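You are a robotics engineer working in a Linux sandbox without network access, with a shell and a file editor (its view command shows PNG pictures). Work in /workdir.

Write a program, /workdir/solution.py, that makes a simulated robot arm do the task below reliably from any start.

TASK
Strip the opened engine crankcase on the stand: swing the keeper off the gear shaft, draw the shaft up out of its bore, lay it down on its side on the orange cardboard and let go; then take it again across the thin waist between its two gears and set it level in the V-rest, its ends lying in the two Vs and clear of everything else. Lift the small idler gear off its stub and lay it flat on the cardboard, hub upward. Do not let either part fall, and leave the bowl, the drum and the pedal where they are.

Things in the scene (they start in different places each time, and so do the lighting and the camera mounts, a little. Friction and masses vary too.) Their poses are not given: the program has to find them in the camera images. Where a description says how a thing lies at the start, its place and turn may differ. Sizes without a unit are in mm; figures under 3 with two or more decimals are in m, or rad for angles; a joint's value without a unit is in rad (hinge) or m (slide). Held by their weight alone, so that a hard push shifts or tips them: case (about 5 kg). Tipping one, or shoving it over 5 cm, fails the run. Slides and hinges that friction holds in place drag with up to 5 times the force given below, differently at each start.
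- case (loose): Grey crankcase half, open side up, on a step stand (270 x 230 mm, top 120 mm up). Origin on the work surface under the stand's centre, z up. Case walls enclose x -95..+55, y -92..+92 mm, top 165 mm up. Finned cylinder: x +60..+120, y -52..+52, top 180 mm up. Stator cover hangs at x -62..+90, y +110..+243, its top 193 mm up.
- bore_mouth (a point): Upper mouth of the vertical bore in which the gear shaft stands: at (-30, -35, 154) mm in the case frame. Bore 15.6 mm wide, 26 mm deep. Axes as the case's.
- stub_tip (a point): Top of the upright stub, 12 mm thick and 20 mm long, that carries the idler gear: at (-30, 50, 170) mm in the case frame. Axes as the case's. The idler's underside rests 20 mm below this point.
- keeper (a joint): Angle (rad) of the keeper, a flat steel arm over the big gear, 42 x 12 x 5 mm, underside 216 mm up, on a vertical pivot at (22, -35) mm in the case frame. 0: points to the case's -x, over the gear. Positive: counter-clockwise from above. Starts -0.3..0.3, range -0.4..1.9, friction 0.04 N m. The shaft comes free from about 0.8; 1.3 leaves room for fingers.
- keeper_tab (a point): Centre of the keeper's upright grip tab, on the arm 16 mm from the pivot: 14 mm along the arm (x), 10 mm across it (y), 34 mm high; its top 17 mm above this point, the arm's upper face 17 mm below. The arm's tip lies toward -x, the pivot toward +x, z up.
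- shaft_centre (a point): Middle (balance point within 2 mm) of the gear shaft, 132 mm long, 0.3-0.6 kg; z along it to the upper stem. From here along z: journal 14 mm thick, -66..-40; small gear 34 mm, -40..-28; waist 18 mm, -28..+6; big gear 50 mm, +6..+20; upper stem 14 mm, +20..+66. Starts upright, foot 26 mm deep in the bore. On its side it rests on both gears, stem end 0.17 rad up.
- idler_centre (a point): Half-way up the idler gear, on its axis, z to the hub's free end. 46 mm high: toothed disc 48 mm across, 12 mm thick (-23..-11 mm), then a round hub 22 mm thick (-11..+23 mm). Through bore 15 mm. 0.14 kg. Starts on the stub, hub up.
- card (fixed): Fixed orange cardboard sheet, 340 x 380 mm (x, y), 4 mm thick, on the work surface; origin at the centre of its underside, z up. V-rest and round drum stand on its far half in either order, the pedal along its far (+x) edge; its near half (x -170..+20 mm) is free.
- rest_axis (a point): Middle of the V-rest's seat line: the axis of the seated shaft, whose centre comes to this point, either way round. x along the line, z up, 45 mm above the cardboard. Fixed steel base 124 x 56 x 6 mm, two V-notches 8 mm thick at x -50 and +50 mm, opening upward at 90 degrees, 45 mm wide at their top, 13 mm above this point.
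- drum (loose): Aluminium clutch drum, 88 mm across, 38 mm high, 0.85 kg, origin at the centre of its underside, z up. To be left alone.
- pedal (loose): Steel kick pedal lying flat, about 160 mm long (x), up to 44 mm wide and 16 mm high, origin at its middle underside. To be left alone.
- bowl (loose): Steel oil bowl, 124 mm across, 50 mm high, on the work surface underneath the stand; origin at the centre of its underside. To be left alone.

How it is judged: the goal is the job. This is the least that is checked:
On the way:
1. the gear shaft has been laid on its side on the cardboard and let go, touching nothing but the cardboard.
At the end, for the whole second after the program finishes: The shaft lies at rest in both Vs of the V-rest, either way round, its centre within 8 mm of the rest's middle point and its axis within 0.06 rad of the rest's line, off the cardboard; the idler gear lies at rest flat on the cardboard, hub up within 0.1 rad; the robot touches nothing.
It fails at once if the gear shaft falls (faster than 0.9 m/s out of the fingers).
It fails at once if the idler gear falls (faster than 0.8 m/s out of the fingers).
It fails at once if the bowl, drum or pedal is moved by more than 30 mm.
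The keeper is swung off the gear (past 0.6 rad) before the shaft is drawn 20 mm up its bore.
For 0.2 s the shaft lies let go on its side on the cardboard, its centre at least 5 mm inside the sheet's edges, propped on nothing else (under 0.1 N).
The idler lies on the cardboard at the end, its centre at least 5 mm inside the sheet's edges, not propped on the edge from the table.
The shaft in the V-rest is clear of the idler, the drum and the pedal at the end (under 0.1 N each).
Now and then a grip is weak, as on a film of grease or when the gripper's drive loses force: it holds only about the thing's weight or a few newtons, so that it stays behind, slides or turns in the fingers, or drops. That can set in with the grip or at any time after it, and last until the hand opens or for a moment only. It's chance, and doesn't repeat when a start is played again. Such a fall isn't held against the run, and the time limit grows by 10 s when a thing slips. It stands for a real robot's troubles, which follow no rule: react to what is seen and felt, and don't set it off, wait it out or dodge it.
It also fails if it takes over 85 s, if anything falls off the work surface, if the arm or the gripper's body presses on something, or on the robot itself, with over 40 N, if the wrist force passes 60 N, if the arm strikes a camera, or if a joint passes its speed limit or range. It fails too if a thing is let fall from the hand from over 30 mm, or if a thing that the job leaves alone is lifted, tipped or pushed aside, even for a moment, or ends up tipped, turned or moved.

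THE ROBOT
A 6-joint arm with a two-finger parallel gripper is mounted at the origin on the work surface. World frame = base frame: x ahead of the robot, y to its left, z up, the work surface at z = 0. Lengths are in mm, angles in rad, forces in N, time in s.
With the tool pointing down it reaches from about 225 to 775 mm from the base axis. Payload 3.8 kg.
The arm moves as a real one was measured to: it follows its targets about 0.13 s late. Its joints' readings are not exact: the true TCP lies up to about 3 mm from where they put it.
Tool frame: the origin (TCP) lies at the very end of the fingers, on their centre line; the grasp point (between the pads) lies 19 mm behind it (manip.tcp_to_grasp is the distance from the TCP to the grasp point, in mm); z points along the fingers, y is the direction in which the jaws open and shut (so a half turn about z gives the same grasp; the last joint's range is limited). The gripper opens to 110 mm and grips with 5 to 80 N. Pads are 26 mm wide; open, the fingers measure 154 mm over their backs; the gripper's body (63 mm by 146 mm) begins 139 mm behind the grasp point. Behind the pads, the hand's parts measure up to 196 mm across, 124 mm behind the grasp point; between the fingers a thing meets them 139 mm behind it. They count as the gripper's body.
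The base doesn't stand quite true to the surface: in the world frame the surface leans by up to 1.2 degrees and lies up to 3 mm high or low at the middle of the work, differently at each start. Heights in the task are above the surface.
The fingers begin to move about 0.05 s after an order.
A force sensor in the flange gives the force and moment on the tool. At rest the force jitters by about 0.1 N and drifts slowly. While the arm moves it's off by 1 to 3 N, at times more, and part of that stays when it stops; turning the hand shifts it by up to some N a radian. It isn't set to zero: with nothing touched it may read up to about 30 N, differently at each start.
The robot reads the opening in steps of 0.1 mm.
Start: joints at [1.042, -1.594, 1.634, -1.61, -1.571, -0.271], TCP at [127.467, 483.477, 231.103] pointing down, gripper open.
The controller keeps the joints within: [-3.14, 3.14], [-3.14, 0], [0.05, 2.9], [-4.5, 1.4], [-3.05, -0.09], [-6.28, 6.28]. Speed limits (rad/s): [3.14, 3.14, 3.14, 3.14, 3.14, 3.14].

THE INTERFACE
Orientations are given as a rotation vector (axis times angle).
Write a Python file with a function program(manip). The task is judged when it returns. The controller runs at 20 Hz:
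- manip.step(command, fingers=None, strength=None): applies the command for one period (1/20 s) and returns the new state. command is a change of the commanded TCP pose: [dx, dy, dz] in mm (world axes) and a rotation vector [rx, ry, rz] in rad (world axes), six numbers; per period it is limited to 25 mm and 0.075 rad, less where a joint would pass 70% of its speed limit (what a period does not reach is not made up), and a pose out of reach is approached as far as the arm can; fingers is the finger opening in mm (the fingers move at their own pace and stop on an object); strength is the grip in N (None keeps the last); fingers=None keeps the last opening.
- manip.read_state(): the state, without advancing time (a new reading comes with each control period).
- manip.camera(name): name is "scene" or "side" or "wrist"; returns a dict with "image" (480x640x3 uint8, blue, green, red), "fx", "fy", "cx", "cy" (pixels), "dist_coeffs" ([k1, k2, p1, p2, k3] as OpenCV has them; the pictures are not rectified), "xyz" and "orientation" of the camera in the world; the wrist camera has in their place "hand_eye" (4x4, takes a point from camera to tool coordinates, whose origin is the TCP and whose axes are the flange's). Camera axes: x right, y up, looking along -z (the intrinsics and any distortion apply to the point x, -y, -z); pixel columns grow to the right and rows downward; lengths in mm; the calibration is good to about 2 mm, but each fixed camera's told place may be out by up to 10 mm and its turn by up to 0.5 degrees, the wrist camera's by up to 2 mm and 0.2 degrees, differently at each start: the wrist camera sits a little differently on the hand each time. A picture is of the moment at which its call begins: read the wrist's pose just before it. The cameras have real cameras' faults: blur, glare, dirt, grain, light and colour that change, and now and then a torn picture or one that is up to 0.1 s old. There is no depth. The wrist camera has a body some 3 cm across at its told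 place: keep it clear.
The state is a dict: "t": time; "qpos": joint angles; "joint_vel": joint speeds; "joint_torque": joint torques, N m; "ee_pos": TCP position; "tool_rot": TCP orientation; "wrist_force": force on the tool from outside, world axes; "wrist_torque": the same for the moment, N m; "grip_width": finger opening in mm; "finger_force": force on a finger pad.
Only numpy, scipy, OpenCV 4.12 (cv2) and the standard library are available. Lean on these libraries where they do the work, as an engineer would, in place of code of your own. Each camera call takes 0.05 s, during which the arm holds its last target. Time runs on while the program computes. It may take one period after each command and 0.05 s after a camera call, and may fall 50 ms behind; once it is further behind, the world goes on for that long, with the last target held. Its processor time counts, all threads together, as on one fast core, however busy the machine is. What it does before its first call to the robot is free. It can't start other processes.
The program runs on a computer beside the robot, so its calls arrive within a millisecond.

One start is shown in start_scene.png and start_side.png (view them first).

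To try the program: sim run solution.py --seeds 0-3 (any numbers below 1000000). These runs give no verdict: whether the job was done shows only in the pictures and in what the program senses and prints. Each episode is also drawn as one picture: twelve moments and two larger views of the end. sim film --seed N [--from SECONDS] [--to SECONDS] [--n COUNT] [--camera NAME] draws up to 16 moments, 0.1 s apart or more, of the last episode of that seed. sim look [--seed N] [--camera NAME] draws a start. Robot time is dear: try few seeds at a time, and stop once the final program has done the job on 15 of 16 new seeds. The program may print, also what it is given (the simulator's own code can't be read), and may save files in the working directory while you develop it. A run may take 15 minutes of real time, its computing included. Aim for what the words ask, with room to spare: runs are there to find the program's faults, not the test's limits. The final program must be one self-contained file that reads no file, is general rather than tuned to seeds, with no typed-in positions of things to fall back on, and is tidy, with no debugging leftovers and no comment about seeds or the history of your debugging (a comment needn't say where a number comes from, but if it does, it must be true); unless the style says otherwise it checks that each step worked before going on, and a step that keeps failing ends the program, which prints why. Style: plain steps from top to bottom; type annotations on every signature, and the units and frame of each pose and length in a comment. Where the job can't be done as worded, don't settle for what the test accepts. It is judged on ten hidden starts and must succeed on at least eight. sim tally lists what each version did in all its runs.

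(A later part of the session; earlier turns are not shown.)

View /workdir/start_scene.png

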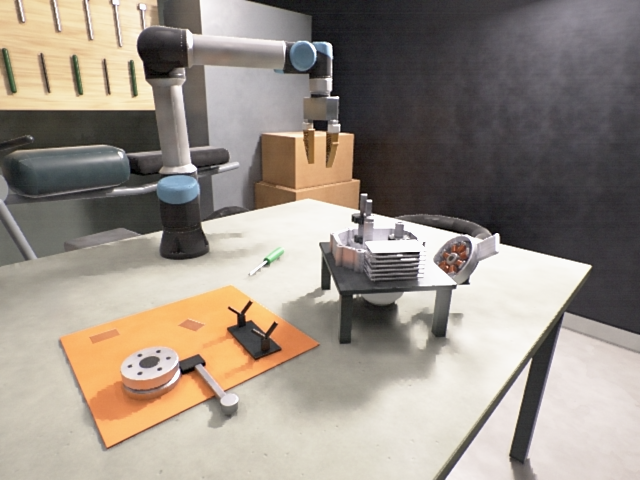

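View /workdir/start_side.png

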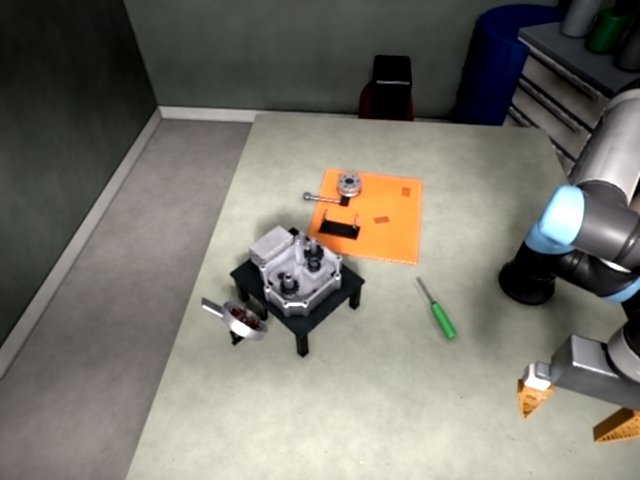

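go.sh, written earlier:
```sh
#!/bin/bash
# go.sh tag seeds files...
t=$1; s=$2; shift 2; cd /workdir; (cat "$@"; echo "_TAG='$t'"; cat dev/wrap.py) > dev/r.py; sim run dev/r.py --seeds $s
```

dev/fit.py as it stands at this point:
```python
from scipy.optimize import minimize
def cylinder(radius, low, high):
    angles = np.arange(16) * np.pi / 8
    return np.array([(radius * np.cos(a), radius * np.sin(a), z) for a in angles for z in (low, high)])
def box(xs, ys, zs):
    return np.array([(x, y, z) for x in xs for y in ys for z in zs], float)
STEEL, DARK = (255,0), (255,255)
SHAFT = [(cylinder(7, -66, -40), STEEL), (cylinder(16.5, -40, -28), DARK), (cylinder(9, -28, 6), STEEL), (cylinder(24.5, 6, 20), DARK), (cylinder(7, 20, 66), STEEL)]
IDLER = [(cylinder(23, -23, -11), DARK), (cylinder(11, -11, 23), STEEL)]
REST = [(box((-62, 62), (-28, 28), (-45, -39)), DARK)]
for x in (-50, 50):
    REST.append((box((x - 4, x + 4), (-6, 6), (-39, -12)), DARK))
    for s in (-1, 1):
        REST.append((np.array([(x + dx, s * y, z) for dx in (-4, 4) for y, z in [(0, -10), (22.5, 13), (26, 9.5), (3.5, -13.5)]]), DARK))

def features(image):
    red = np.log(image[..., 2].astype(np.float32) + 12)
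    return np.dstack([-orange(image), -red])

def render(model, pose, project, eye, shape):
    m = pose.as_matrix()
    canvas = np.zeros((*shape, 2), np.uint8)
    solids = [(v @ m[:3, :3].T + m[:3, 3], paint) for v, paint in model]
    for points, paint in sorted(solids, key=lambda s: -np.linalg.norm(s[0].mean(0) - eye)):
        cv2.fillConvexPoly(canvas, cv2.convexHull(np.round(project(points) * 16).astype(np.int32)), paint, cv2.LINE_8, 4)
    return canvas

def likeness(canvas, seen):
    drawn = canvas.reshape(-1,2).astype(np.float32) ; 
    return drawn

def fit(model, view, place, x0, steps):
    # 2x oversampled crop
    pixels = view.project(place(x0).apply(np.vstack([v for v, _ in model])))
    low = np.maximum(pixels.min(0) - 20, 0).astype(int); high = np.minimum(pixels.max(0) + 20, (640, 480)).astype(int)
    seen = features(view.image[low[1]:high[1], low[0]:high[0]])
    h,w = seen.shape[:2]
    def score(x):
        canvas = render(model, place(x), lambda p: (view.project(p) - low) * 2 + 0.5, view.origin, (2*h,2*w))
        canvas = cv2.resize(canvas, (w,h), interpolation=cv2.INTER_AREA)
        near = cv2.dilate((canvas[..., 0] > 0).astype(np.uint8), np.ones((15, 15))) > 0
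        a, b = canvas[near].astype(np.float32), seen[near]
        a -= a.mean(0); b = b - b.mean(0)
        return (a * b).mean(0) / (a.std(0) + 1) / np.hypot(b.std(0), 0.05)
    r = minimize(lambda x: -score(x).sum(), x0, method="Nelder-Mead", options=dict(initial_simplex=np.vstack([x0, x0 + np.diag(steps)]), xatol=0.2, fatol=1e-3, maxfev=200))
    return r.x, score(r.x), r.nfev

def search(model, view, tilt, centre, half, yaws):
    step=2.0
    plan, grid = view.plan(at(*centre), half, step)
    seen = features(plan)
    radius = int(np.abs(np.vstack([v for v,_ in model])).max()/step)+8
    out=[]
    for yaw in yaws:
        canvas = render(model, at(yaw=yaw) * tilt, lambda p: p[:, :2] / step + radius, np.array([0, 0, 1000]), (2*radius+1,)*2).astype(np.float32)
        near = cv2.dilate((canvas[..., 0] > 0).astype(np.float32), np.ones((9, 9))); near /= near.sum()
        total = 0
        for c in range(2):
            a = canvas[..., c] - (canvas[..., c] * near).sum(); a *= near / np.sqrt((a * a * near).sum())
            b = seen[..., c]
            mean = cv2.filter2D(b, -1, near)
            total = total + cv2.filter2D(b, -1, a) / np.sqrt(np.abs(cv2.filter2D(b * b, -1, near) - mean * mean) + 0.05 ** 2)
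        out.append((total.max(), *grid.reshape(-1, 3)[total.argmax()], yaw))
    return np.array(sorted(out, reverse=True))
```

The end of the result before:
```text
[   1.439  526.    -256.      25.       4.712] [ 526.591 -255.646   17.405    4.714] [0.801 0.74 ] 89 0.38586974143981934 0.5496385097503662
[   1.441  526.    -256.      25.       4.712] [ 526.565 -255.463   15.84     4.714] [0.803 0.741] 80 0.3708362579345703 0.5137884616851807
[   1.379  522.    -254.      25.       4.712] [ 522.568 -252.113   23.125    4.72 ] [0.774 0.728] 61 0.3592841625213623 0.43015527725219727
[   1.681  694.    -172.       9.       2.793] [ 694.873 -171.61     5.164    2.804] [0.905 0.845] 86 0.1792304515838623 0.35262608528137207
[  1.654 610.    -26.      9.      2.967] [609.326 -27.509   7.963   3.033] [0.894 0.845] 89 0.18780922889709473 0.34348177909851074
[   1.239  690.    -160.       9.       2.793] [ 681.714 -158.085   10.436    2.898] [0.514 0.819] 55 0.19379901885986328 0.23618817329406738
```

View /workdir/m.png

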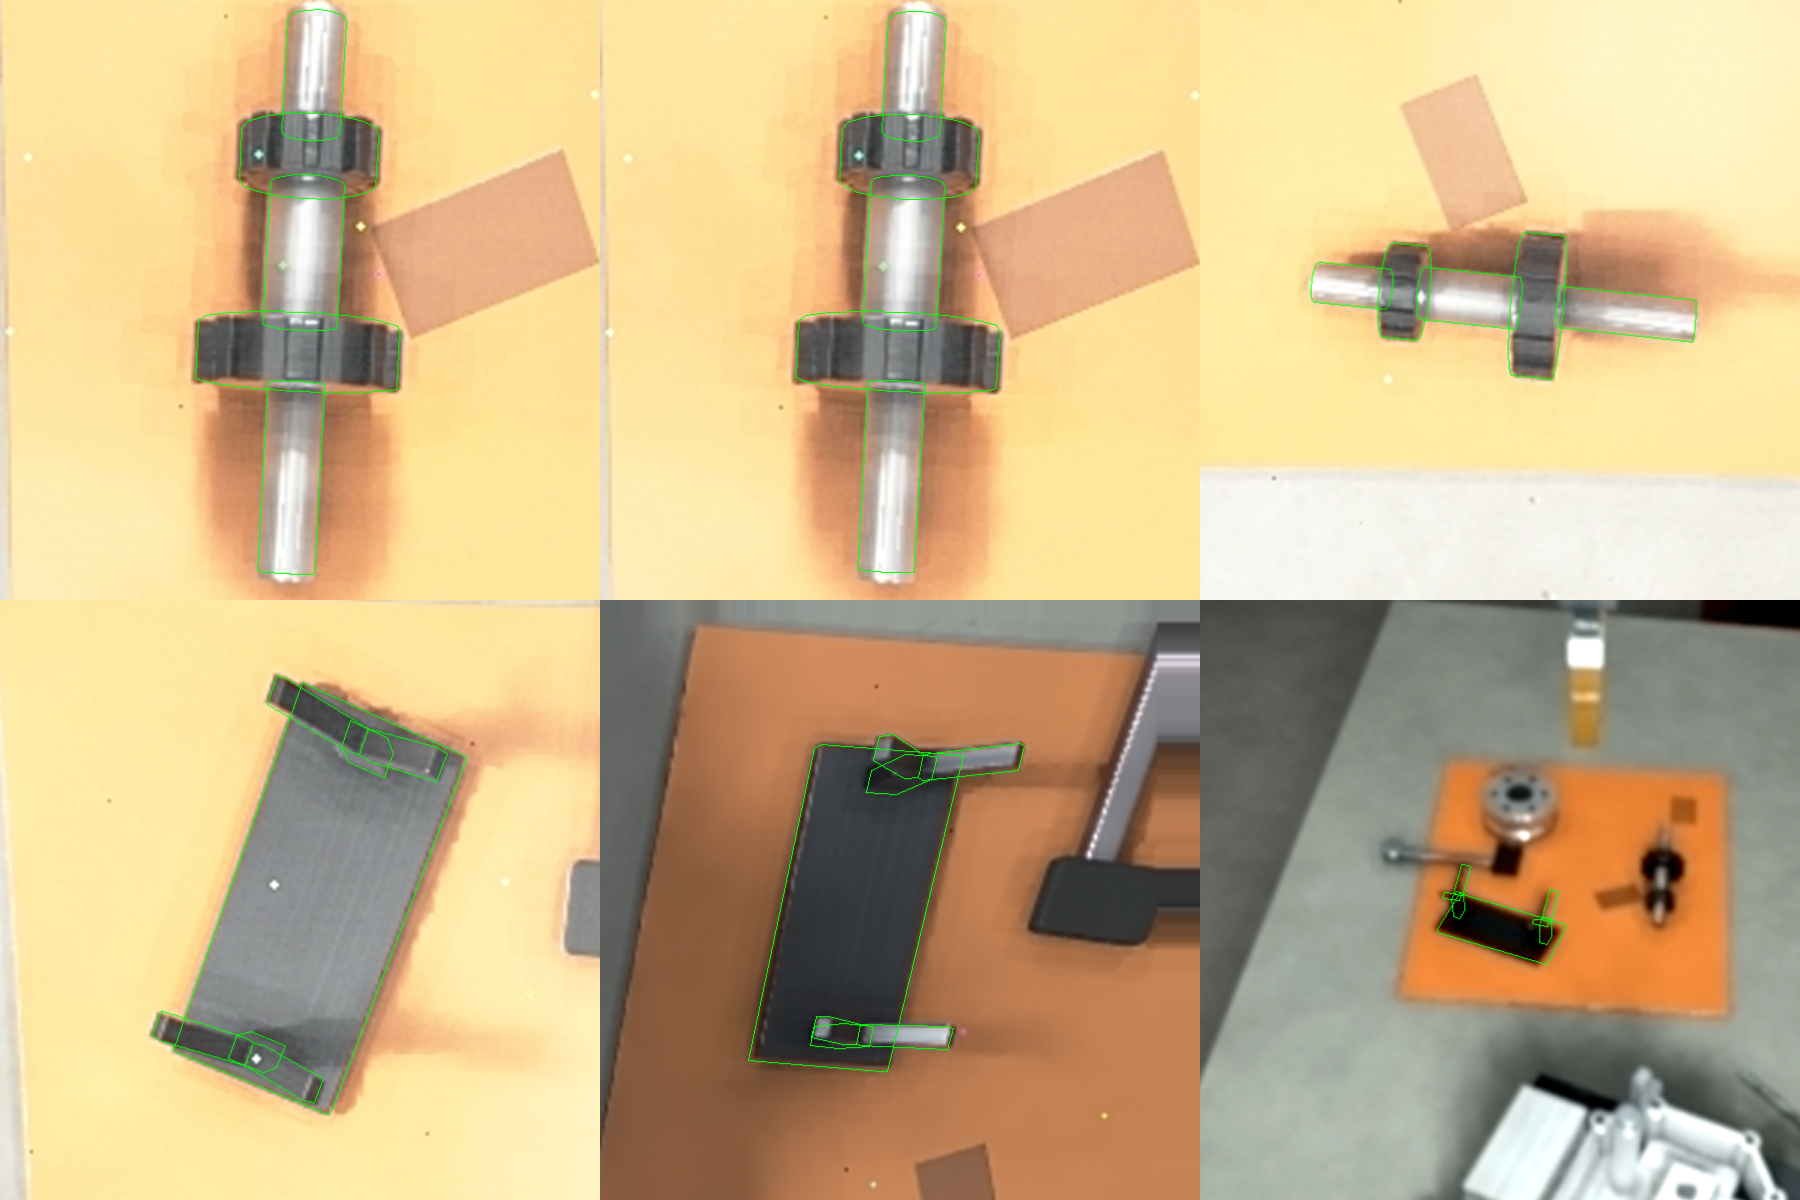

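```bash
cd /workdir; cat > solution.py <<'E'
"""Strip the crankcase: keeper aside, gear shaft by way of the cardboard into the V-rest, idler onto the cardboard.

Units are mm, rad, N and s. Poses and points are in the world frame unless a comment names another frame.
A part's frame is the one the task gives it. A "heading" is the direction of the tool's x axis seen from above.
"""
from __future__ import annotations

from dataclasses import dataclass
from typing import Any, Callable, Sequence

import cv2
import numpy as np
from scipy.optimize import least_squares, minimize
from scipy.spatial.transform import RigidTransform as Pose
from scipy.spatial.transform import Rotation

Array = np.ndarray
Solid = tuple[Array, tuple[int, int]]  # corners of a convex body (mm) and its paint (not orange, dark)

cv2.setNumThreads(1)

PERIOD = 0.05  # s
TRIES = 4  # of each step
BUMP_FORCE = 20.0  # N, a change of load that stops a move


class Failure(Exception):
    """A step did not work; the message says why."""


# ---------------------------------------------------------------- geometry

def at(x: float = 0.0, y: float = 0.0, z: float = 0.0, yaw: float = 0.0, lean: float = 0.0) -> Pose:
    """A frame at x, y, z (mm, parent frame), turned by yaw about z, its own z then leant toward its x."""
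    return Pose.from_components([x, y, z], Rotation.from_euler("ZY", [yaw, lean]))


def tool(point: Sequence[float], heading: float, pitch: float = 0.0, depth: float = 0.0) -> Pose:
    """TCP pose with `point` (mm) lying `depth` mm behind the fingertips. The fingers point down and `pitch` forward."""
    turn = Rotation.from_euler("ZYX", [heading, -pitch, np.pi])
    return Pose.from_components(np.asarray(point, float) + turn.apply([0, 0, depth]), turn)


def yaw_of(pose: Pose) -> float:
    """Direction of a frame's x axis seen from above."""
    return float(np.arctan2(*pose.as_matrix()[1::-1, 0]))


def axis_of(pose: Pose) -> tuple[float, float]:
    """Direction of a frame's z axis seen from above, and its lean from the vertical."""
    x, y, z = pose.as_matrix()[:3, 2]
    return float(np.arctan2(y, x)), float(np.arctan2(np.hypot(x, y), z))


def tangent(point: Array) -> float:
    """The heading that runs clockwise round the robot's base at a point (mm)."""
    return float(np.arctan2(point[1], point[0])) - np.pi / 2


def is_handy(heading: float, point: Array) -> bool:
    """Whether a heading is in the half turn that the hand works in at a point (mm), so that the wrist never winds up."""
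    return bool(np.cos(heading - tangent(point) + 0.6) > 0)


def cylinder(radius: float, low: float, high: float) -> Array:
    """Corners (mm) of a cylinder about z."""
    angles = np.arange(16) * np.pi / 8
    return np.array([(radius * np.cos(a), radius * np.sin(a), z) for a in angles for z in (low, high)])


def prism(x: float, thickness: float, outline: Sequence[tuple[float, float]]) -> Array:
    """Corners (mm) of a y-z outline drawn out along x."""
    return np.array([(x + side * thickness / 2, y, z) for side in (-1, 1) for y, z in outline])


def placed(model: Sequence[Solid], pose: Pose) -> list[Solid]:
    """The solids of a model, taken from its own frame to the frame that `pose` is in."""
    matrix = pose.as_matrix()
    return [(corners @ matrix[:3, :3].T + matrix[:3, 3], paint) for corners, paint in model]


def lowest(model: Sequence[Solid], pose: Pose) -> float:
    """Height (mm) of a model's lowest point."""
    return float(min(corners[:, 2].min() for corners, _ in placed(model, pose)))


# The parts, each in its own frame (mm).
STEEL, DARK = (255, 0), (255, 255)
SHAFT = [(cylinder(7, -66, -40), STEEL), (cylinder(16.5, -40, -28), DARK), (cylinder(9, -28, 6), STEEL),
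         (cylinder(24.5, 6, 20), DARK), (cylinder(7, 20, 66), STEEL)]
IDLER = [(cylinder(23, -23, -11), DARK), (cylinder(11, -11, 23), STEEL)]
REST = [(prism(0, 124, [(-28, -45), (28, -45), (28, -39), (-28, -39)]), DARK)] + [
    (prism(x, 8, [(side * y, z) for y, z in outline]), DARK) for x in (-50, 50) for side in (-1, 1)
    for outline in ([(0, -39), (6, -39), (6, -12), (0, -12)], [(0, -10), (22.5, 13), (26, 9.5), (3.5, -13.5)])]
LYING = np.pi / 2 - 0.17  # lean of the shaft's axis when it rests on both gears

# In the case frame (mm).
BOLT_HOLES = np.array([(x, y, 165.0) for x, y in
                       [(55, 60), (0, 92), (-65, 92), (-95, 60), (-95, -50), (-60, -92), (20, -92), (55, -60)]])
KEEPER_PIVOT = (22.0, -35.0)
SHAFT_IN_BORE = at(-30, -35, 194)
IDLER_ON_STUB = at(-30, 50, 173)
ABOVE_CASE = 268.0  # a height that clears all that stands on the case


# ---------------------------------------------------------------- pictures

@dataclass
class View:
    """A picture and the camera that took it."""
    image: Array
    lens: dict[str, Any]  # the intrinsics, as manip.camera gives them
    origin: Array  # mm
    axes: Array  # columns: picture right, picture down, line of sight

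    def project(self, points: Array) -> Array:
        """Pixels of an array of points (mm), of any shape. Far quicker on a large grid than cv2.projectPoints."""
        local = (points - self.origin) @ self.axes
        x, y = local[..., 0] / local[..., 2], local[..., 1] / local[..., 2]
        k1, k2, p1, p2, k3 = self.lens["dist_coeffs"]
        r2 = np.minimum(x * x + y * y, 1.5)
        radial = 1 + r2 * (k1 + r2 * (k2 + r2 * k3))
        u = x * radial + 2 * p1 * x * y + p2 * (r2 + 2 * x * x)
        v = y * radial + 2 * p2 * x * y + p1 * (r2 + 2 * y * y)
        return np.stack([u * self.lens["fx"] + self.lens["cx"], v * self.lens["fy"] + self.lens["cy"]], -1)

    def shifted(self, offset: Array) -> View:
        """The same picture, with the camera moved right and down by `offset` (mm)."""
        return View(self.image, self.lens, self.origin + self.axes[:, :2] @ offset, self.axes)

    def covers(self, points: Array) -> Array:
        """Which of the points (mm) are in the picture."""
        pixels = self.project(points)
        return ((pixels > 10) & (pixels < np.array(self.image.shape[1::-1]) - 10)).all(-1)

    def plan(self, centre: Sequence[float], half: float, step: float) -> tuple[Array, Array]:
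        """The picture redrawn on a level square about `centre`, `step` mm a pixel, and each pixel's point (mm)."""
        ticks = np.arange(-half, half + step / 2, step)
        grid = np.dstack([*np.meshgrid(ticks, ticks), np.zeros((len(ticks),) * 2)]) + centre
        pixels = self.project(grid).astype(np.float32)
        return cv2.remap(self.image, pixels, None, cv2.INTER_LINEAR, borderMode=cv2.BORDER_REPLICATE), grid


def brightness(image: Array) -> Array:
    """Log brightness, whose differences do not depend on the exposure."""
    return np.log(image.astype(np.float32).mean(2) + 12)


def orange(image: Array) -> Array:
    """0 for grey, about 0.4 to 0.8 for the cardboard."""
    blue, _, red = cv2.split(image.astype(np.float32))
    return (red - blue) / (red + 20)


def features(image: Array) -> Array:
    """The two channels that a solid's paint describes: not orange, dark."""
    return np.dstack([-orange(image), -np.log(image[..., 2].astype(np.float32) + 12)])


WORK_AREA = (400.0, 0.0, 600.0)  # centre x, y and half width (mm) of the square in front of the robot


def spot_card(view: View) -> Pose:
    """Rough frame of the cardboard's top face, x away from the robot, from a fixed camera."""
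    plan, grid = view.plan((*WORK_AREA[:2], 4), WORK_AREA[2], 4)
    tint = orange(plan)
    mask = cv2.morphologyEx((tint > np.percentile(tint, 97) * 0.6).astype(np.uint8), cv2.MORPH_OPEN, np.ones((5, 5)))
    count, labels, stats, _ = cv2.connectedComponentsWithStats(mask)
    if count < 2:
        raise Failure("nothing orange is in view")
    points = grid[labels == 1 + stats[1:, cv2.CC_STAT_AREA].argmax()]
    centre, size, degrees = cv2.minAreaRect(points[:, :2].astype(np.float32))
    if min(size) < 290 or max(size) > 450:
        raise Failure("no orange patch has the cardboard's size")
    return at(*centre, 4, (np.radians(degrees) + np.pi / 4) % (np.pi / 2) - np.pi / 4)


def spot_case(view: View) -> Array:
    """Rough middle (mm) of the case's rim, from a fixed camera: the patch within reach that has most edges."""
    plan, grid = view.plan((*WORK_AREA[:2], 165), WORK_AREA[2], 4)
    grey = brightness(plan)
    edges = np.minimum(np.hypot(cv2.Sobel(grey, -1, 1, 0), cv2.Sobel(grey, -1, 0, 1)), 1.5)
    edges[cv2.dilate(orange(plan), np.ones((7, 7))) > 0.35] = 0
    density = cv2.filter2D(edges, -1, cv2.getStructuringElement(cv2.MORPH_ELLIPSE, (55, 55)).astype(np.float32))
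    density[(grid[..., 0] < 300) | (np.hypot(grid[..., 0], grid[..., 1]) > 775)] = 0
    return grid.reshape(-1, 3)[density.argmax()]


def correlate(channel: Array, template: Array, window: Array, noise: float) -> Array:
    """Normalised correlation within a window of 0 and 1; `noise` keeps blank places from scoring."""
    weights = (window / window.sum()).astype(np.float32)
    template = template - (template * weights).sum()
    kernel = template * weights / np.sqrt((template ** 2 * weights).sum())
    variance = cv2.filter2D(channel ** 2, -1, weights) - cv2.filter2D(channel, -1, weights) ** 2
    return cv2.filter2D(channel, -1, kernel.astype(np.float32)) / np.sqrt(np.abs(variance) + noise ** 2)


def hole_scores(plan: Array, step: float) -> Array:
    """How much each pixel of a plan (`step` mm a pixel) looks like a dark 6 mm hole in a bright boss."""
    ticks = np.arange(-round(7 / step), round(7 / step) + 1) * step
    radius = np.hypot(*np.meshgrid(ticks, ticks))
    return correlate(brightness(plan), np.clip((radius - 3) / step + 0.5, 0, 1), radius < 6.6, 0.03)


def match_case(view: View, near: Array) -> Pose:
    """The case's frame to a few mm, from the pattern of bolt holes about the point `near` (mm)."""
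    plan, grid = view.plan(near, 200, 1.0)
    scores = hole_scores(plan, 1.0)
    peaks = np.flatnonzero((scores == cv2.dilate(scores, np.ones((7, 7)))) & (scores > 0.45))
    spots = grid.reshape(-1, 3)[peaks[np.argsort(-scores.ravel()[peaks])[:30]]] @ [1, 1j, 0]
    holes = BOLT_HOLES @ [1, 1j, 0]
    best_count, best = 0.0, (0j, 1j)
    for a, b in zip(*np.triu_indices(len(holes), 2)):
        turns = (spots[:, None] - spots) / (holes[a] - holes[b])
        for i, j in zip(*np.nonzero(abs(abs(turns) - 1) < 0.04)):
            shift = spots[i] - turns[i, j] * holes[a]
            misses = abs((turns[i, j] * holes + shift)[:, None] - spots).min(1)
            count = np.clip(1 - (misses / 3) ** 2, 0, 1).sum()
            if count > best_count:
                best_count, best = count, (shift, turns[i, j])
    if best_count < 4.5:
        raise Failure("the case's bolt holes are not in view")
    return at(best[0].real, best[0].imag, 0, np.angle(best[1]))


def refine_case(views: Sequence[View], case: Pose) -> tuple[Pose, Array]:
    """The case's frame, and the error (mm, right and down) of the wrist camera's place, from views at two headings."""
    sightings = []
    for view in views:
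        holes, pixels = [], []
        for hole in BOLT_HOLES:
            plan, grid = view.plan(case.apply(hole), 14, 0.25)
            scores, grid = hole_scores(plan, 0.25)[28:-28, 28:-28], grid[28:-28, 28:-28]
            if scores.max() > 0.55:
                holes.append(hole)
                pixels.append(view.project(grid.reshape(-1, 3)[scores.argmax()]))
        if len(holes) < 5:
            raise Failure("too few of the case's bolt holes are clear")
        sightings.append((view, np.array(holes), np.array(pixels)))

    def moved(x: Array) -> Pose:
        return case * Pose.from_components(x[:3], Rotation.from_rotvec(x[3:6] / 200))

    def errors(x: Array) -> Array:
        pose = moved(x)
        misses = [(v.shifted(x[6:]).project(pose.apply(h)) - p).ravel() / 0.4 for v, h, p in sightings]
        return np.concatenate([*misses, pose.as_matrix()[:2, 2] / 0.012, x[6:] / 2])

    result = least_squares(errors, np.zeros(8), loss="soft_l1", ftol=1e-4)
    return moved(result.x), result.x[6:]


def keeper_angle(view: View, case: Pose) -> float:
    """The keeper's angle while it is over the gear, where its bright tip shows against the dark steel."""
    grey = brightness(view.image)
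    across = np.array([-9, -8, -7, -5, -4, -3, 3, 4, 5, 7, 8, 9.0])  # mm in the keeper's frame
    strip = np.array([(-x, y, 0) for x in range(31, 39) for y in across])
    signs = np.where(abs(strip[:, 1]) < 6, 1, -1)

    def contrast(angle: float) -> float:
        pixels = view.project((case * at(*KEEPER_PIVOT, 221, angle)).apply(strip)).astype(np.float32)
        return float(cv2.remap(grey, pixels[None], None, cv2.INTER_LINEAR)[0] @ signs)

    return float(max(np.arange(-0.36, 0.37, 0.02), key=contrast))


def draw(solids: Sequence[Solid], project: Callable[[Array], Array], eye: Array, size: Sequence[int]) -> Array:
    """Paint the solids, the nearest to `eye` (mm) last, on a canvas of `size` (width, height)."""
    canvas = np.zeros((2 * size[1], 2 * size[0], 2), np.uint8)
    for corners, paint in sorted(solids, key=lambda solid: -np.linalg.norm(solid[0] - eye, axis=1).min()):
        outline = cv2.convexHull(np.round((project(corners) * 2 + 0.5) * 16).astype(np.int32))
        cv2.fillConvexPoly(canvas, outline, paint, cv2.LINE_8, 4)
    return cv2.resize(canvas, tuple(size), interpolation=cv2.INTER_AREA)


def search(view: View, model: Sequence[Solid], level: Array, half: float, lean: float, height: float,
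           turns: int = 30) -> tuple[float, Pose]:
    """Best match and rough pose of a model with a given lean, within `half` mm of `level`.

    `level` (mm) is a point of the plane in which the model's outline lies; its origin is `height` mm above that.
    """
    step, radius = 3.0, 28  # mm a pixel; pixels
    plan, grid = view.plan(level, half + radius * step, step)
    seen = features(plan)
    allowed = view.covers(grid) & (abs(grid - level).max(-1) <= half)
    best = (0.0, at(*level))
    for yaw in np.arange(turns) * 2 * np.pi / turns:
        canvas = draw(placed(model, at(yaw=yaw, lean=lean)), lambda p: p[:, :2] / step + radius,
                      np.array([0, 0, 1e4]), (2 * radius + 1,) * 2)
        window = cv2.dilate(canvas[..., 0], np.ones((7, 7))) > 0
        scores = allowed * sum(correlate(seen[..., c], canvas[..., c], window, 0.05) for c in (0, 1)) / 2
        if scores.max() > best[0]:
            best = (float(scores.max()), at(*(grid.reshape(-1, 3)[scores.argmax()] + [0, 0, height]), yaw, lean))
    return best


def fit(views: Sequence[View], model: Sequence[Solid], guess: Pose, free: str,
        backdrop: Sequence[Solid] = ()) -> tuple[float, Pose]:
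    """Best match (up to 1) and pose of a model near `guess`, by drawing it over the pictures.

    `free` names what may change: world x, y, z, t for the turn about z and l for the lean.
    """
    crops = []
    for view in views:
        pixels = view.project(np.vstack([corners for corners, _ in placed(model, guess)]))
        low = np.clip(pixels.min(0) - 20, 0, (630, 470)).astype(int)
        high = np.clip(pixels.max(0) + 20, low + 10, (640, 480)).astype(int)
        crops.append((view, low, high - low, features(view.image[low[1]:high[1], low[0]:high[0]])))

    def moved(values: Array) -> Pose:
        x, y, z, turn, lean = (dict(zip(free, values)).get(name, 0.0) for name in "xyztl")
        rotation = Rotation.from_rotvec([0, 0, turn / 60]) * guess.rotation * Rotation.from_rotvec([0, lean / 60, 0])
        return Pose.from_components(guess.translation + [x, y, z], rotation)

    def mismatch(values: Array) -> float:
        solids = [*backdrop, *placed(model, moved(values))]
        total = 0.0
        for view, low, size, seen in crops:
            canvas = draw(solids, lambda p: view.project(p) - low, view.origin, size)
            window = np.flatnonzero(cv2.dilate(canvas[..., 0], np.ones((15, 15))))
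            if len(window):
                a, b = (np.take(image.reshape(-1, 2), window, 0).T.astype(np.float32, order="C")
                        for image in (canvas, seen))
                a -= a.mean(1, keepdims=True)
                total += ((a * b).mean(1) / (a.std(1) + 1) / np.hypot(b.std(1), 0.05)).mean()
        return -total / len(crops)

    simplex = np.vstack([np.zeros(len(free)), 4 * np.eye(len(free))])
    result = minimize(mismatch, simplex[0], method="Nelder-Mead",
                      options={"initial_simplex": simplex, "xatol": 0.3, "fatol": 1e-3, "maxfev": 160})
    return -float(result.fun), moved(result.x)


# ---------------------------------------------------------------- the arm

class Hand:
    """The arm, gripper and cameras. Every move watches the wrist force and the grip."""

    def __init__(self, manip: Any) -> None:
        self.manip = manip
        self.state = manip.read_state()
        self.target = self.pose
        self.force_bias = self.pose.rotation.inv().apply(self.state["wrist_force"])  # N, tool frame
        self.camera_offset = np.zeros(2)  # mm, right and down in the wrist camera's picture
        self.held_width: float | None = None  # mm, while a part is in the fingers

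    @property
    def pose(self) -> Pose:
        """The measured TCP pose."""
        return Pose.from_components(self.state["ee_pos"], Rotation.from_rotvec(self.state["tool_rot"]))

    @property
    def load(self) -> Array:
        """The force (N) on the tool."""
        return self.state["wrist_force"] - Rotation.from_rotvec(self.state["tool_rot"]).apply(self.force_bias)

    @property
    def width(self) -> float:
        """The finger opening (mm)."""
        return float(self.state["grip_width"])

    def step(self, target: Pose, fingers: float | None = None, strength: float | None = None) -> None:
        """One control period toward a TCP pose."""
        shift = target.translation - self.target.translation
        turn = (target.rotation * self.target.rotation.inv()).as_rotvec()
        self.state = self.manip.step(np.r_[shift, turn], fingers, strength)
        self.target = target
        if self.held_width is not None and self.width < self.held_width - 6:
            self.held_width = None
            raise Failure("the part slipped out of the fingers")

    def pause(self, seconds: float, fingers: float | None = None, strength: float | None = None) -> Array:
        """Stay put; returns the load (N) at the end."""
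        loads = []
        for _ in range(round(seconds / PERIOD)):
            self.step(self.target, fingers, strength)
            loads.append(self.load)
        return np.mean(loads[-2:], 0)

    def move(self, goal: Pose, speed: float = 470.0, fingers: float | None = None) -> None:
        """A smooth straight move to a TCP pose, at up to `speed` mm/s. Backs off if it meets something."""
        start, zero = self.target, self.load
        shift = goal.translation - start.translation
        turn = (goal.rotation * start.rotation.inv()).as_rotvec()
        length = np.linalg.norm(shift)
        seconds = max(1.5 * length / speed, 1.5 * np.linalg.norm(turn) / 1.45, np.sqrt(6 * length / 2000), PERIOD)
        trail = [start] * 7
        for u in np.linspace(0, 1, int(np.ceil(seconds / PERIOD)) + 1)[1:]:
            part = u * u * (3 - 2 * u)
            trail.append(Pose.from_components(start.translation + part * shift,
                                              Rotation.from_rotvec(part * turn) * start.rotation))
            self.step(trail[-1], fingers)
            if np.linalg.norm(self.load - zero) > BUMP_FORCE:
                for earlier in trail[-2:-8:-1]:
                    self.step(earlier)
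                raise Failure("the hand met something on its way")

    def rise_to(self, height: float) -> None:
        """Go straight up to a TCP height (mm), unless already above it."""
        if height > self.target.translation[2]:
            self.move(at(z=height - self.target.translation[2]) * self.target)

    def touch_down(self, reach: float, force: float = 3.5) -> None:
        """Creep down by up to `reach` mm until the load has grown by `force` N."""
        zero = self.pause(0.25)[2]
        for _ in range(int(reach / 0.75)):
            self.step(at(z=-0.75) * self.target)
            if self.load[2] - zero > force:
                self.step(at(z=self.pose.translation[2] - self.target.translation[2]) * self.target)
                return
        raise Failure("nothing was felt where the part should have touched down")

    def grip(self, thickness: float, strength: float) -> None:
        """Close on something `thickness` mm thick. The pads give by up to 5 mm."""
        self.pause(0.15)
        self.step(self.target, 0, strength)
        for _ in range(20):
            before = self.width
            self.step(self.target)
            if abs(self.width - before) < 0.2 and self.state["finger_force"] > 1:
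                break
        if not thickness - 6 < self.width < thickness + 2:
            raise Failure(f"the fingers closed to {self.width:.1f} mm on something {thickness:.0f} mm thick")
        self.held_width = self.width

    def release(self, opening: float) -> None:
        """Ease the grip, then open to `opening` mm."""
        self.held_width = None
        self.pause(0.1, strength=8)
        self.pause(0.3, opening)

    def look(self, name: str = "wrist") -> View:
        """The median of three pictures from a camera, taken once the arm is still."""
        self.pause(0.25)
        while abs(self.state["joint_vel"]).max() > 0.02:
            self.step(self.target)
        shots = [self.manip.camera(name) for _ in range(3)]
        self.state = self.manip.read_state()
        a, b, c = (shot["image"] for shot in shots)
        image = np.maximum(np.minimum(a, b), np.minimum(np.maximum(a, b), c))
        if name != "wrist":
            axes = Rotation.from_rotvec(shots[0]["orientation"]).as_matrix()
            return View(image, shots[0], np.asarray(shots[0]["xyz"]), axes * [1, -1, -1])
        camera = self.pose.as_matrix() @ shots[0]["hand_eye"]
        return View(image, shots[0], camera[:3, 3], camera[:3, :3] * [1, -1, -1]).shifted(self.camera_offset)

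    def look_down(self, point: Array, height: float, heading: float, aside: float = 0.0) -> View:
        """A wrist picture from above a point (mm), or from `aside` mm to its left, with the TCP `height` mm higher."""
        self.move(at(*point, heading) * tool([55, aside + 9, height], 0), fingers=110)
        return self.look()


# ---------------------------------------------------------------- the steps

def retry(name: str, action: Callable[[], Any]) -> Any:
    """Do a step until it works, and give up after a few tries."""
    for _ in range(TRIES):
        try:
            return action()
        except Failure as failure:
            print(f"{name}: {failure}")
    raise Failure(f"{name} failed {TRIES} times")


def survey_bench(hand: Hand) -> tuple[Pose, Array, Array]:
    """From the side camera: the cardboard's frame, the middle of the case's rim and of the V-rest (mm), all rough."""
    view = hand.look("side")
    card = spot_card(view)
    score, rest = search(view, REST, card.apply([90, 0, 6]), 170, 0, 39, turns=15)
    print('DBG bench', card.translation, yaw_of(card), score, rest.translation)
    if score < 0.35:
        raise Failure("the V-rest is not in view")
    return card, spot_case(view), rest.translation


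def survey_case(hand: Hand, near: Array) -> tuple[Pose, float]:
    """The case's frame and the keeper's angle. Also sets the wrist camera's true place."""
    hand.rise_to(ABOVE_CASE + 30)
    first = hand.look_down(near, 175, tangent(near))
    rough = match_case(first, near)
    second = hand.look_down(rough.apply([-15, -10, 165]), 135, yaw_of(rough) + np.pi)
    case, offset = refine_case([first, second], rough)
    hand.camera_offset = hand.camera_offset + offset
    print('DBG case', case.translation, case.rotation.as_rotvec(), offset)
    return case, keeper_angle(second.shifted(offset), case)


def swing_keeper(hand: Hand, case: Pose, angle: float) -> None:
    """Take the keeper by its tab and turn it off the gear. While the jaws stay shut on the tab, it turns with them."""
    goal, opening, thickness = 1.45, 34.0, 10.0

    def on_tab(turn: float, height: float = 230.0) -> Pose:
        return case * at(*KEEPER_PIVOT, 0, turn) * tool([-16, 0, height], np.pi)

    def swing() -> None:
        nonlocal angle
        hand.release(opening)
        hand.move(on_tab(angle), 100)
        zero = hand.pause(0.1)
        hand.grip(thickness, 25)
        start, give = angle, np.zeros(3)  # give: mm by which the hand has yielded to side force
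        for u in np.linspace(0, 1, int(25 * (goal - start)) + 4):
            push = (hand.load - zero) * [1, 1, 0]
            give += 0.02 * push * max(0.0, 1 - 6 / (np.linalg.norm(push) + 1e-6))
            angle = start + (goal - start) * u * u * (3 - 2 * u)
            hand.step(at(*give) * on_tab(angle))
            if hand.width > thickness + 2 or np.linalg.norm(push) > 30:
                angle = max(start, angle - 0.3)
                raise Failure("the tab did not follow the fingers")
        hand.pause(0.15)
        if hand.width > thickness + 2:
            raise Failure("the tab did not follow the fingers")

    hand.move(on_tab(angle, ABOVE_CASE), fingers=opening)
    retry("swinging the keeper", swing)
    hand.release(opening)
    hand.move(on_tab(goal, ABOVE_CASE + 15))


def measure(hand: Hand, model: Sequence[Solid], near: Array, lean: float, below: float, free: str,
            backdrop: Sequence[Solid] = ()) -> Pose:
    """Pose of a model whose origin is near a point (mm), from two wrist views. Its outline is `below` mm under that."""
    level, heading = near - [0, 0, below], tangent(near)
    views = [hand.look_down(level, 130, heading, aside) for aside in (-100, 0)]
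    rough_score, rough = search(views[-1], model, level, 60, lean, below)
    score, pose = fit(views, model, rough, free, backdrop)
    print('DBG measure', len(model), rough_score, rough.translation, score, pose.translation, yaw_of(pose), axis_of(pose))
    if score < 0.4:
        raise Failure("the part is not where it was looked for")
    return pose


def draw_shaft(hand: Hand, case: Pose) -> tuple[Pose, float]:
    """Take the shaft by its stem, the hand leaning so that it can lay it down, and lift it clear of the case.

    Returns the TCP pose in the shaft's frame, whose x axis lies along the heading.
    """
    centre = (case * SHAFT_IN_BORE).translation
    heading = tangent(centre) - 0.15
    shaft = case * SHAFT_IN_BORE * at(yaw=heading - yaw_of(case))
    grasp = tool([0, 0, 49], 0, 0.75, 17)
    hand.rise_to(ABOVE_CASE + 15)
    hand.move(shaft * at(z=50) * grasp, fingers=38)
    hand.move(shaft * grasp, 120)
    hand.grip(14, 80)
    hand.move(shaft * at(z=35) * grasp, 90)
    hand.move(shaft * at(z=ABOVE_CASE - 128) * grasp)
    return grasp


def lay_shaft(hand: Hand, card: Pose, grasp: Pose) -> Pose:
    """Stand the shaft's foot on the cardboard, tip it over about the foot and let go. Returns where it lies."""
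    foot = card * at(-85, 55, 0, -np.pi / 2)
    upright = foot * at(z=66 + 14)
    over = at(z=hand.target.translation[2] - (upright * grasp).translation[2]) * upright
    hand.move(over * grasp)
    hand.move(upright * grasp)
    hand.touch_down(60)
    zero = hand.pause(0.1)[2]
    edge = hand.target * grasp.inv() * at(7, 0, -66)
    floor, give = edge.translation[2], 0.0
    print('DBG floor', floor, card.translation[2])
    for u in np.linspace(0, 1, 34):
        shaft = edge * at(lean=LYING * u * u * (3 - 2 * u)) * at(-7, 0, 66)
        give += 0.08 * max(0.0, hand.load[2] - zero - 6)
        hand.step(at(z=floor - lowest(SHAFT, shaft) + give) * shaft * grasp)
    print('DBG give', give)
    hand.pause(0.1, strength=20)
    hand.touch_down(40)
    shaft = hand.pose * grasp.inv()
    print('DBG laid', shaft.translation, lowest(SHAFT, shaft))
    hand.release(40)
    hand.rise_to(floor + 80)
    return shaft


def take_waist(hand: Hand, shaft: Pose) -> Pose:
    """Grip the lying shaft across its waist and lift it. Returns the TCP pose in the shaft's frame."""
    yaw, lean = axis_of(shaft)
    pitch, waist = np.pi / 2 - lean, shaft.apply([0, 0, -11])
    goal = tool(waist, yaw, pitch, 14) if is_handy(yaw, waist) else tool(waist, yaw + np.pi, -pitch, 14)
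    hand.move(goal * at(z=-50), fingers=62)
    hand.move(goal, 100)
    hand.grip(18, 70)
    return shaft.inv() * goal


def seat_shaft(hand: Hand, rest: Pose, grasp: Pose) -> None:
    """Carry the shaft level over the V-rest, lower it into the Vs and let go."""
    seats = [rest * at(yaw=yaw) * at(x=1, lean=np.pi / 2) * grasp for yaw in (0, np.pi)]
    seat = next(pose for pose in seats if is_handy(yaw_of(pose), rest.translation))
    hand.rise_to(seat.translation[2] + 45)
    hand.move(at(z=45) * seat)
    hand.move(at(z=7) * seat, 80)
    hand.touch_down(20)
    print('DBG seat', hand.pose.translation - seat.translation)
    hand.release(45)
    hand.rise_to(seat.translation[2] + 60)


def check_seated(hand: Hand, rest: Pose) -> None:
    view = hand.look_down(rest.translation, 90, yaw_of(hand.target))
    fits = [fit([view], SHAFT, rest * at(yaw=yaw, lean=np.pi / 2), "xyt", placed(REST, rest)) for yaw in (0, np.pi)]
    for s, p in fits:
        print('DBG seated', s, (rest.inv() * p).translation, axis_of(rest.inv() * p))


def move_idler(hand: Hand, case: Pose, card: Pose) -> None:
    idler = case * IDLER_ON_STUB
    grasp = tool([0, 0, -6], tangent(idler.translation) - yaw_of(case))
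    hand.rise_to(ABOVE_CASE + 15)
    hand.move(idler * at(z=ABOVE_CASE - 152) * grasp, fingers=44)
    hand.move(idler * at(z=35) * grasp)
    hand.move(idler * grasp, 100)
    hand.grip(22, 50)
    hand.move(idler * at(z=25) * grasp, 90)
    hand.move(idler * at(z=ABOVE_CASE - 150) * grasp)
    spot = card.apply([-85, 30, 23])
    goal = at(*spot, yaw_of(case)) * grasp
    hand.move(at(z=hand.target.translation[2] - goal.translation[2]) * goal)
    hand.move(at(z=8) * goal)
    hand.touch_down(30)
    print('DBG idler', hand.pose.translation - goal.translation)
    hand.release(44)
    hand.rise_to(spot[2] + 60)
    measure(hand, IDLER, spot, 0, 11, "xyzl")


def program(manip: Any) -> None:
    """The whole job."""
    hand = Hand(manip)
    try:
        card, near_case, near_rest = retry("surveying the bench", lambda: survey_bench(hand))
        case, keeper = retry("finding the case", lambda: survey_case(hand, near_case))
        swing_keeper(hand, case, keeper)
        grasp = draw_shaft(hand, case)
        card = at(z=(case.apply((case.inv() * card).translation * [1, 1, 0]))[2]) * card
        laid = lay_shaft(hand, card, grasp)
        card = at(z=lowest(SHAFT, laid) - card.translation[2]) * card
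        rest = measure(hand, REST, np.r_[near_rest[:2], card.translation[2] + 45], 0, 39, "xyzt")
        shaft = measure(hand, SHAFT, laid.translation, LYING, 0, "xyztl")
        seat_shaft(hand, rest, take_waist(hand, shaft))
        check_seated(hand, rest)
        move_idler(hand, case, card)
    except Failure as failure:
        print(f"stopped: {failure}")
E
dev/go.sh c 0-3 solution.py
```

```text
seed 0: ran (47.43 s, 1.18 s of it while the program computed)
  peaks (forces smoothed over 0.04 s; joint_speed as a share of its limit): {'wrist_N': 12.65, 'joint_speed': 0.53}
  printed:
    0.6 DBG bench [ 614.673 -249.672    4.   ] 0.05449145505157249 0.6482073068618774 [ 690.539 -156.771   49.   ]
    5.9 DBG case [514.957 249.233   5.811] [ 0.012  0.001 -0.327] [-0.845 -1.162]
    17.6 DBG floor 5.110480838106412 4.214353807869519
    19.3 DBG give 0.0
    20.0 DBG laid [ 530.717 -270.302   24.3  ] 1.1711904506342066
    23.4 DBG measure 9 0.8168765306472778 [ 693.539 -168.771   46.171] 0.8248385190963745 [ 694.445 -171.544   46.539] 2.8011333758287886 (0.0, 0.0)
    26.0 DBG measure 5 0.6866261959075928 [ 524.717 -270.302   24.3  ] 0.7744661569595337 [ 525.16  -270.197   24.7  ] -1.556026050274116 (-1.556026050274115, 1.4402817916085493)
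    31.8 DBG seat [0.093 0.64  1.919]
    33.6 DBG seated 0.7975315451622009 [-0.913 -1.064  0.   ] (-0.007716049382716103, 1.5707963267948961)
    33.6 DBG seated 0.7190204858779907 [-1.473 -1.818  0.   ] (3.126943352797231, 1.5707963267948966)
    42.6 DBG idler [ 0.455 -0.342  3.098]
    46.1 DBG measure 2 0.7388878464698792 [ 528.165 -224.346   24.171] 0.6680172681808472 [ 528.025 -225.521   26.838] 2.9321531433504737 (2.9321531433504737, 0.04483788711859103)
    log c_434
seed 1: ran (45.9 s, 1.25 s of it while the program computed)
  peaks (forces smoothed over 0.04 s; joint_speed as a share of its limit): {'wrist_N': 11.93, 'joint_speed': 0.45}
  printed:
    0.6 DBG bench [ 606. -118.    4.] 0.0 0.6112024784088135 [ 673. -222.   49.]
    5.9 DBG case [625.306 291.221  -1.68 ] [-0.     0.016 -0.021] [ 0.784 -0.614]
    17.4 DBG floor 4.807044097886134 2.733918400783633
    19.1 DBG give 0.0
    19.8 DBG laid [ 521.136 -133.992   25.46 ] 2.3296134343831376
    23.1 DBG measure 9 0.9026192426681519 [ 679.   -228.     47.33] 0.8633855581283569 [ 679.904 -228.306   46.155] -0.007307914443562698 (-0.0, 0.0)
    25.7 DBG measure 5 0.6599461436271667 [ 521.136 -133.992   25.46 ] 0.7061120867729187 [ 521.725 -133.674   26.512] -1.570852313598191 (-1.5708523135981918, 1.455245990722428)
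    31.2 DBG seat [0.044 0.623 1.225]
    33.0 DBG seated 0.7581999897956848 [2.847 2.    0.   ] (-0.007853629003763142, 1.5707963267948966)
    33.0 DBG seated 0.7975181937217712 [-0.467  1.823  0.   ] (3.1392801780551256, 1.5707963267948968)
    41.4 DBG idler [ 0.439 -0.195  2.172]
    44.6 DBG measure 2 0.761728048324585 [521.   -88.    25.33] 0.6502218842506409 [521.432 -89.209  28.221] 2.3038346126325147 (-0.8377580409572786, 0.020098217592672638)
    log c_2045
seed 2: ran (47.33 s, 1.18 s of it while the program computed)
  peaks (forces smoothed over 0.04 s; joint_speed as a share of its limit): {'wrist_N': 12.24, 'joint_speed': 0.48}
  printed:
    0.6 DBG bench [ 640.033 -191.699    4.   ] -0.10827054780106236 0.6718841791152954 [721.506 -98.425  49.   ]
    5.9 DBG case [568.558 307.448   2.487] [ 0.013 -0.001 -0.142] [-1.733 -1.111]
    17.7 DBG floor 0.7543326857585981 0.3457744208335467
    19.4 DBG give 0.0
    20.1 DBG laid [ 553.895 -198.415   20.634] -2.496608778092888
    23.3 DBG measure 9 0.931385338306427 [ 706.506 -113.425   42.503] 0.8842949867248535 [ 707.378 -115.636   44.007] 2.741211369985449 (0.0, 0.0)
    25.9 DBG measure 5 0.7684048414230347 [ 553.895 -198.415   20.634] 0.7410656213760376 [ 553.973 -199.159   20.187] -1.6856082510369685 (-1.6856082510369716, 1.4577763983292338)
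    31.7 DBG seat [0.138 0.578 1.269]
    33.6 DBG seated 0.7571629285812378 [-0.556 -1.633  0.   ] (0.012018796628088725, 1.5707963267948966)
    33.6 DBG seated 0.6827354431152344 [ 9.31  -3.892  0.   ] (-3.139127369048975, 1.5707963267948963)
    42.7 DBG idler [ 0.491 -0.365  2.359]
    46.0 DBG measure 2 0.7990542650222778 [ 558.772 -152.69    20.503] 0.6999349594116211 [ 558.803 -154.305   24.288] 0.20943951023931953 (0.2094395102393195, 0.011455487180218427)
    log c_9739
seed 3: ran (44.94 s, 1.24 s of it while the program computed)
  peaks (forces smoothed over 0.04 s; joint_speed as a share of its limit): {'wrist_N': 13.02, 'joint_speed': 0.51}
  printed:
    0.6 DBG bench [ 539.304 -127.132    4.   ] -0.08749536129540879 0.7942883968353271 [611.96  -25.997  49.   ]
    5.5 DBG case [582.764 270.838   0.048] [ 0.004 -0.021  0.306] [-0.547  0.396]
    16.6 DBG floor 0.06325990490898903 0.40170651149920644
    18.4 DBG give 0.0
    19.1 DBG laid [ 453.369 -135.635   18.459] -4.671757476045599
    22.4 DBG measure 9 0.8074407577514648 [617.96  -28.997  40.328] 0.8291808366775513 [616.329 -29.604  45.616] 3.0431700423545394 (0.0, 0.0)
    25.0 DBG measure 5 0.7565227746963501 [ 456.369 -132.635   18.459] 0.7492988109588623 [ 454.967 -134.334   19.432] -1.6585767667423639 (-1.6585767667423663, 1.4708617688308134)
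    30.3 DBG seat [0.019 0.545 3.505]
    32.1 DBG seated 0.7592109441757202 [-0.117 -1.733  0.   ] (0.009655153320759027, 1.5707963267948966)
    32.1 DBG seated 0.7002490758895874 [-0.85  -2.665  0.   ] (-3.1278737554428933, 1.5707963267948966)
    40.4 DBG idler [ 0.461 -0.288  4.396]
    43.6 DBG measure 2 0.7286756038665771 [457.251 -89.819  18.328] 0.6572929620742798 [457.96  -91.883  21.023] 2.3038346126325147 (2.3038346126325147, 0.054358245595236575)
    log c_6358
seed 0 drawn, picture: /workdir/pics/film_11_0.png
seed 1 drawn, picture: /workdir/pics/film_11_1.png
seed 2 drawn, picture: /workdir/pics/film_11_2.png
seed 3 drawn, picture: /workdir/pics/film_11_3.png
4 run
```

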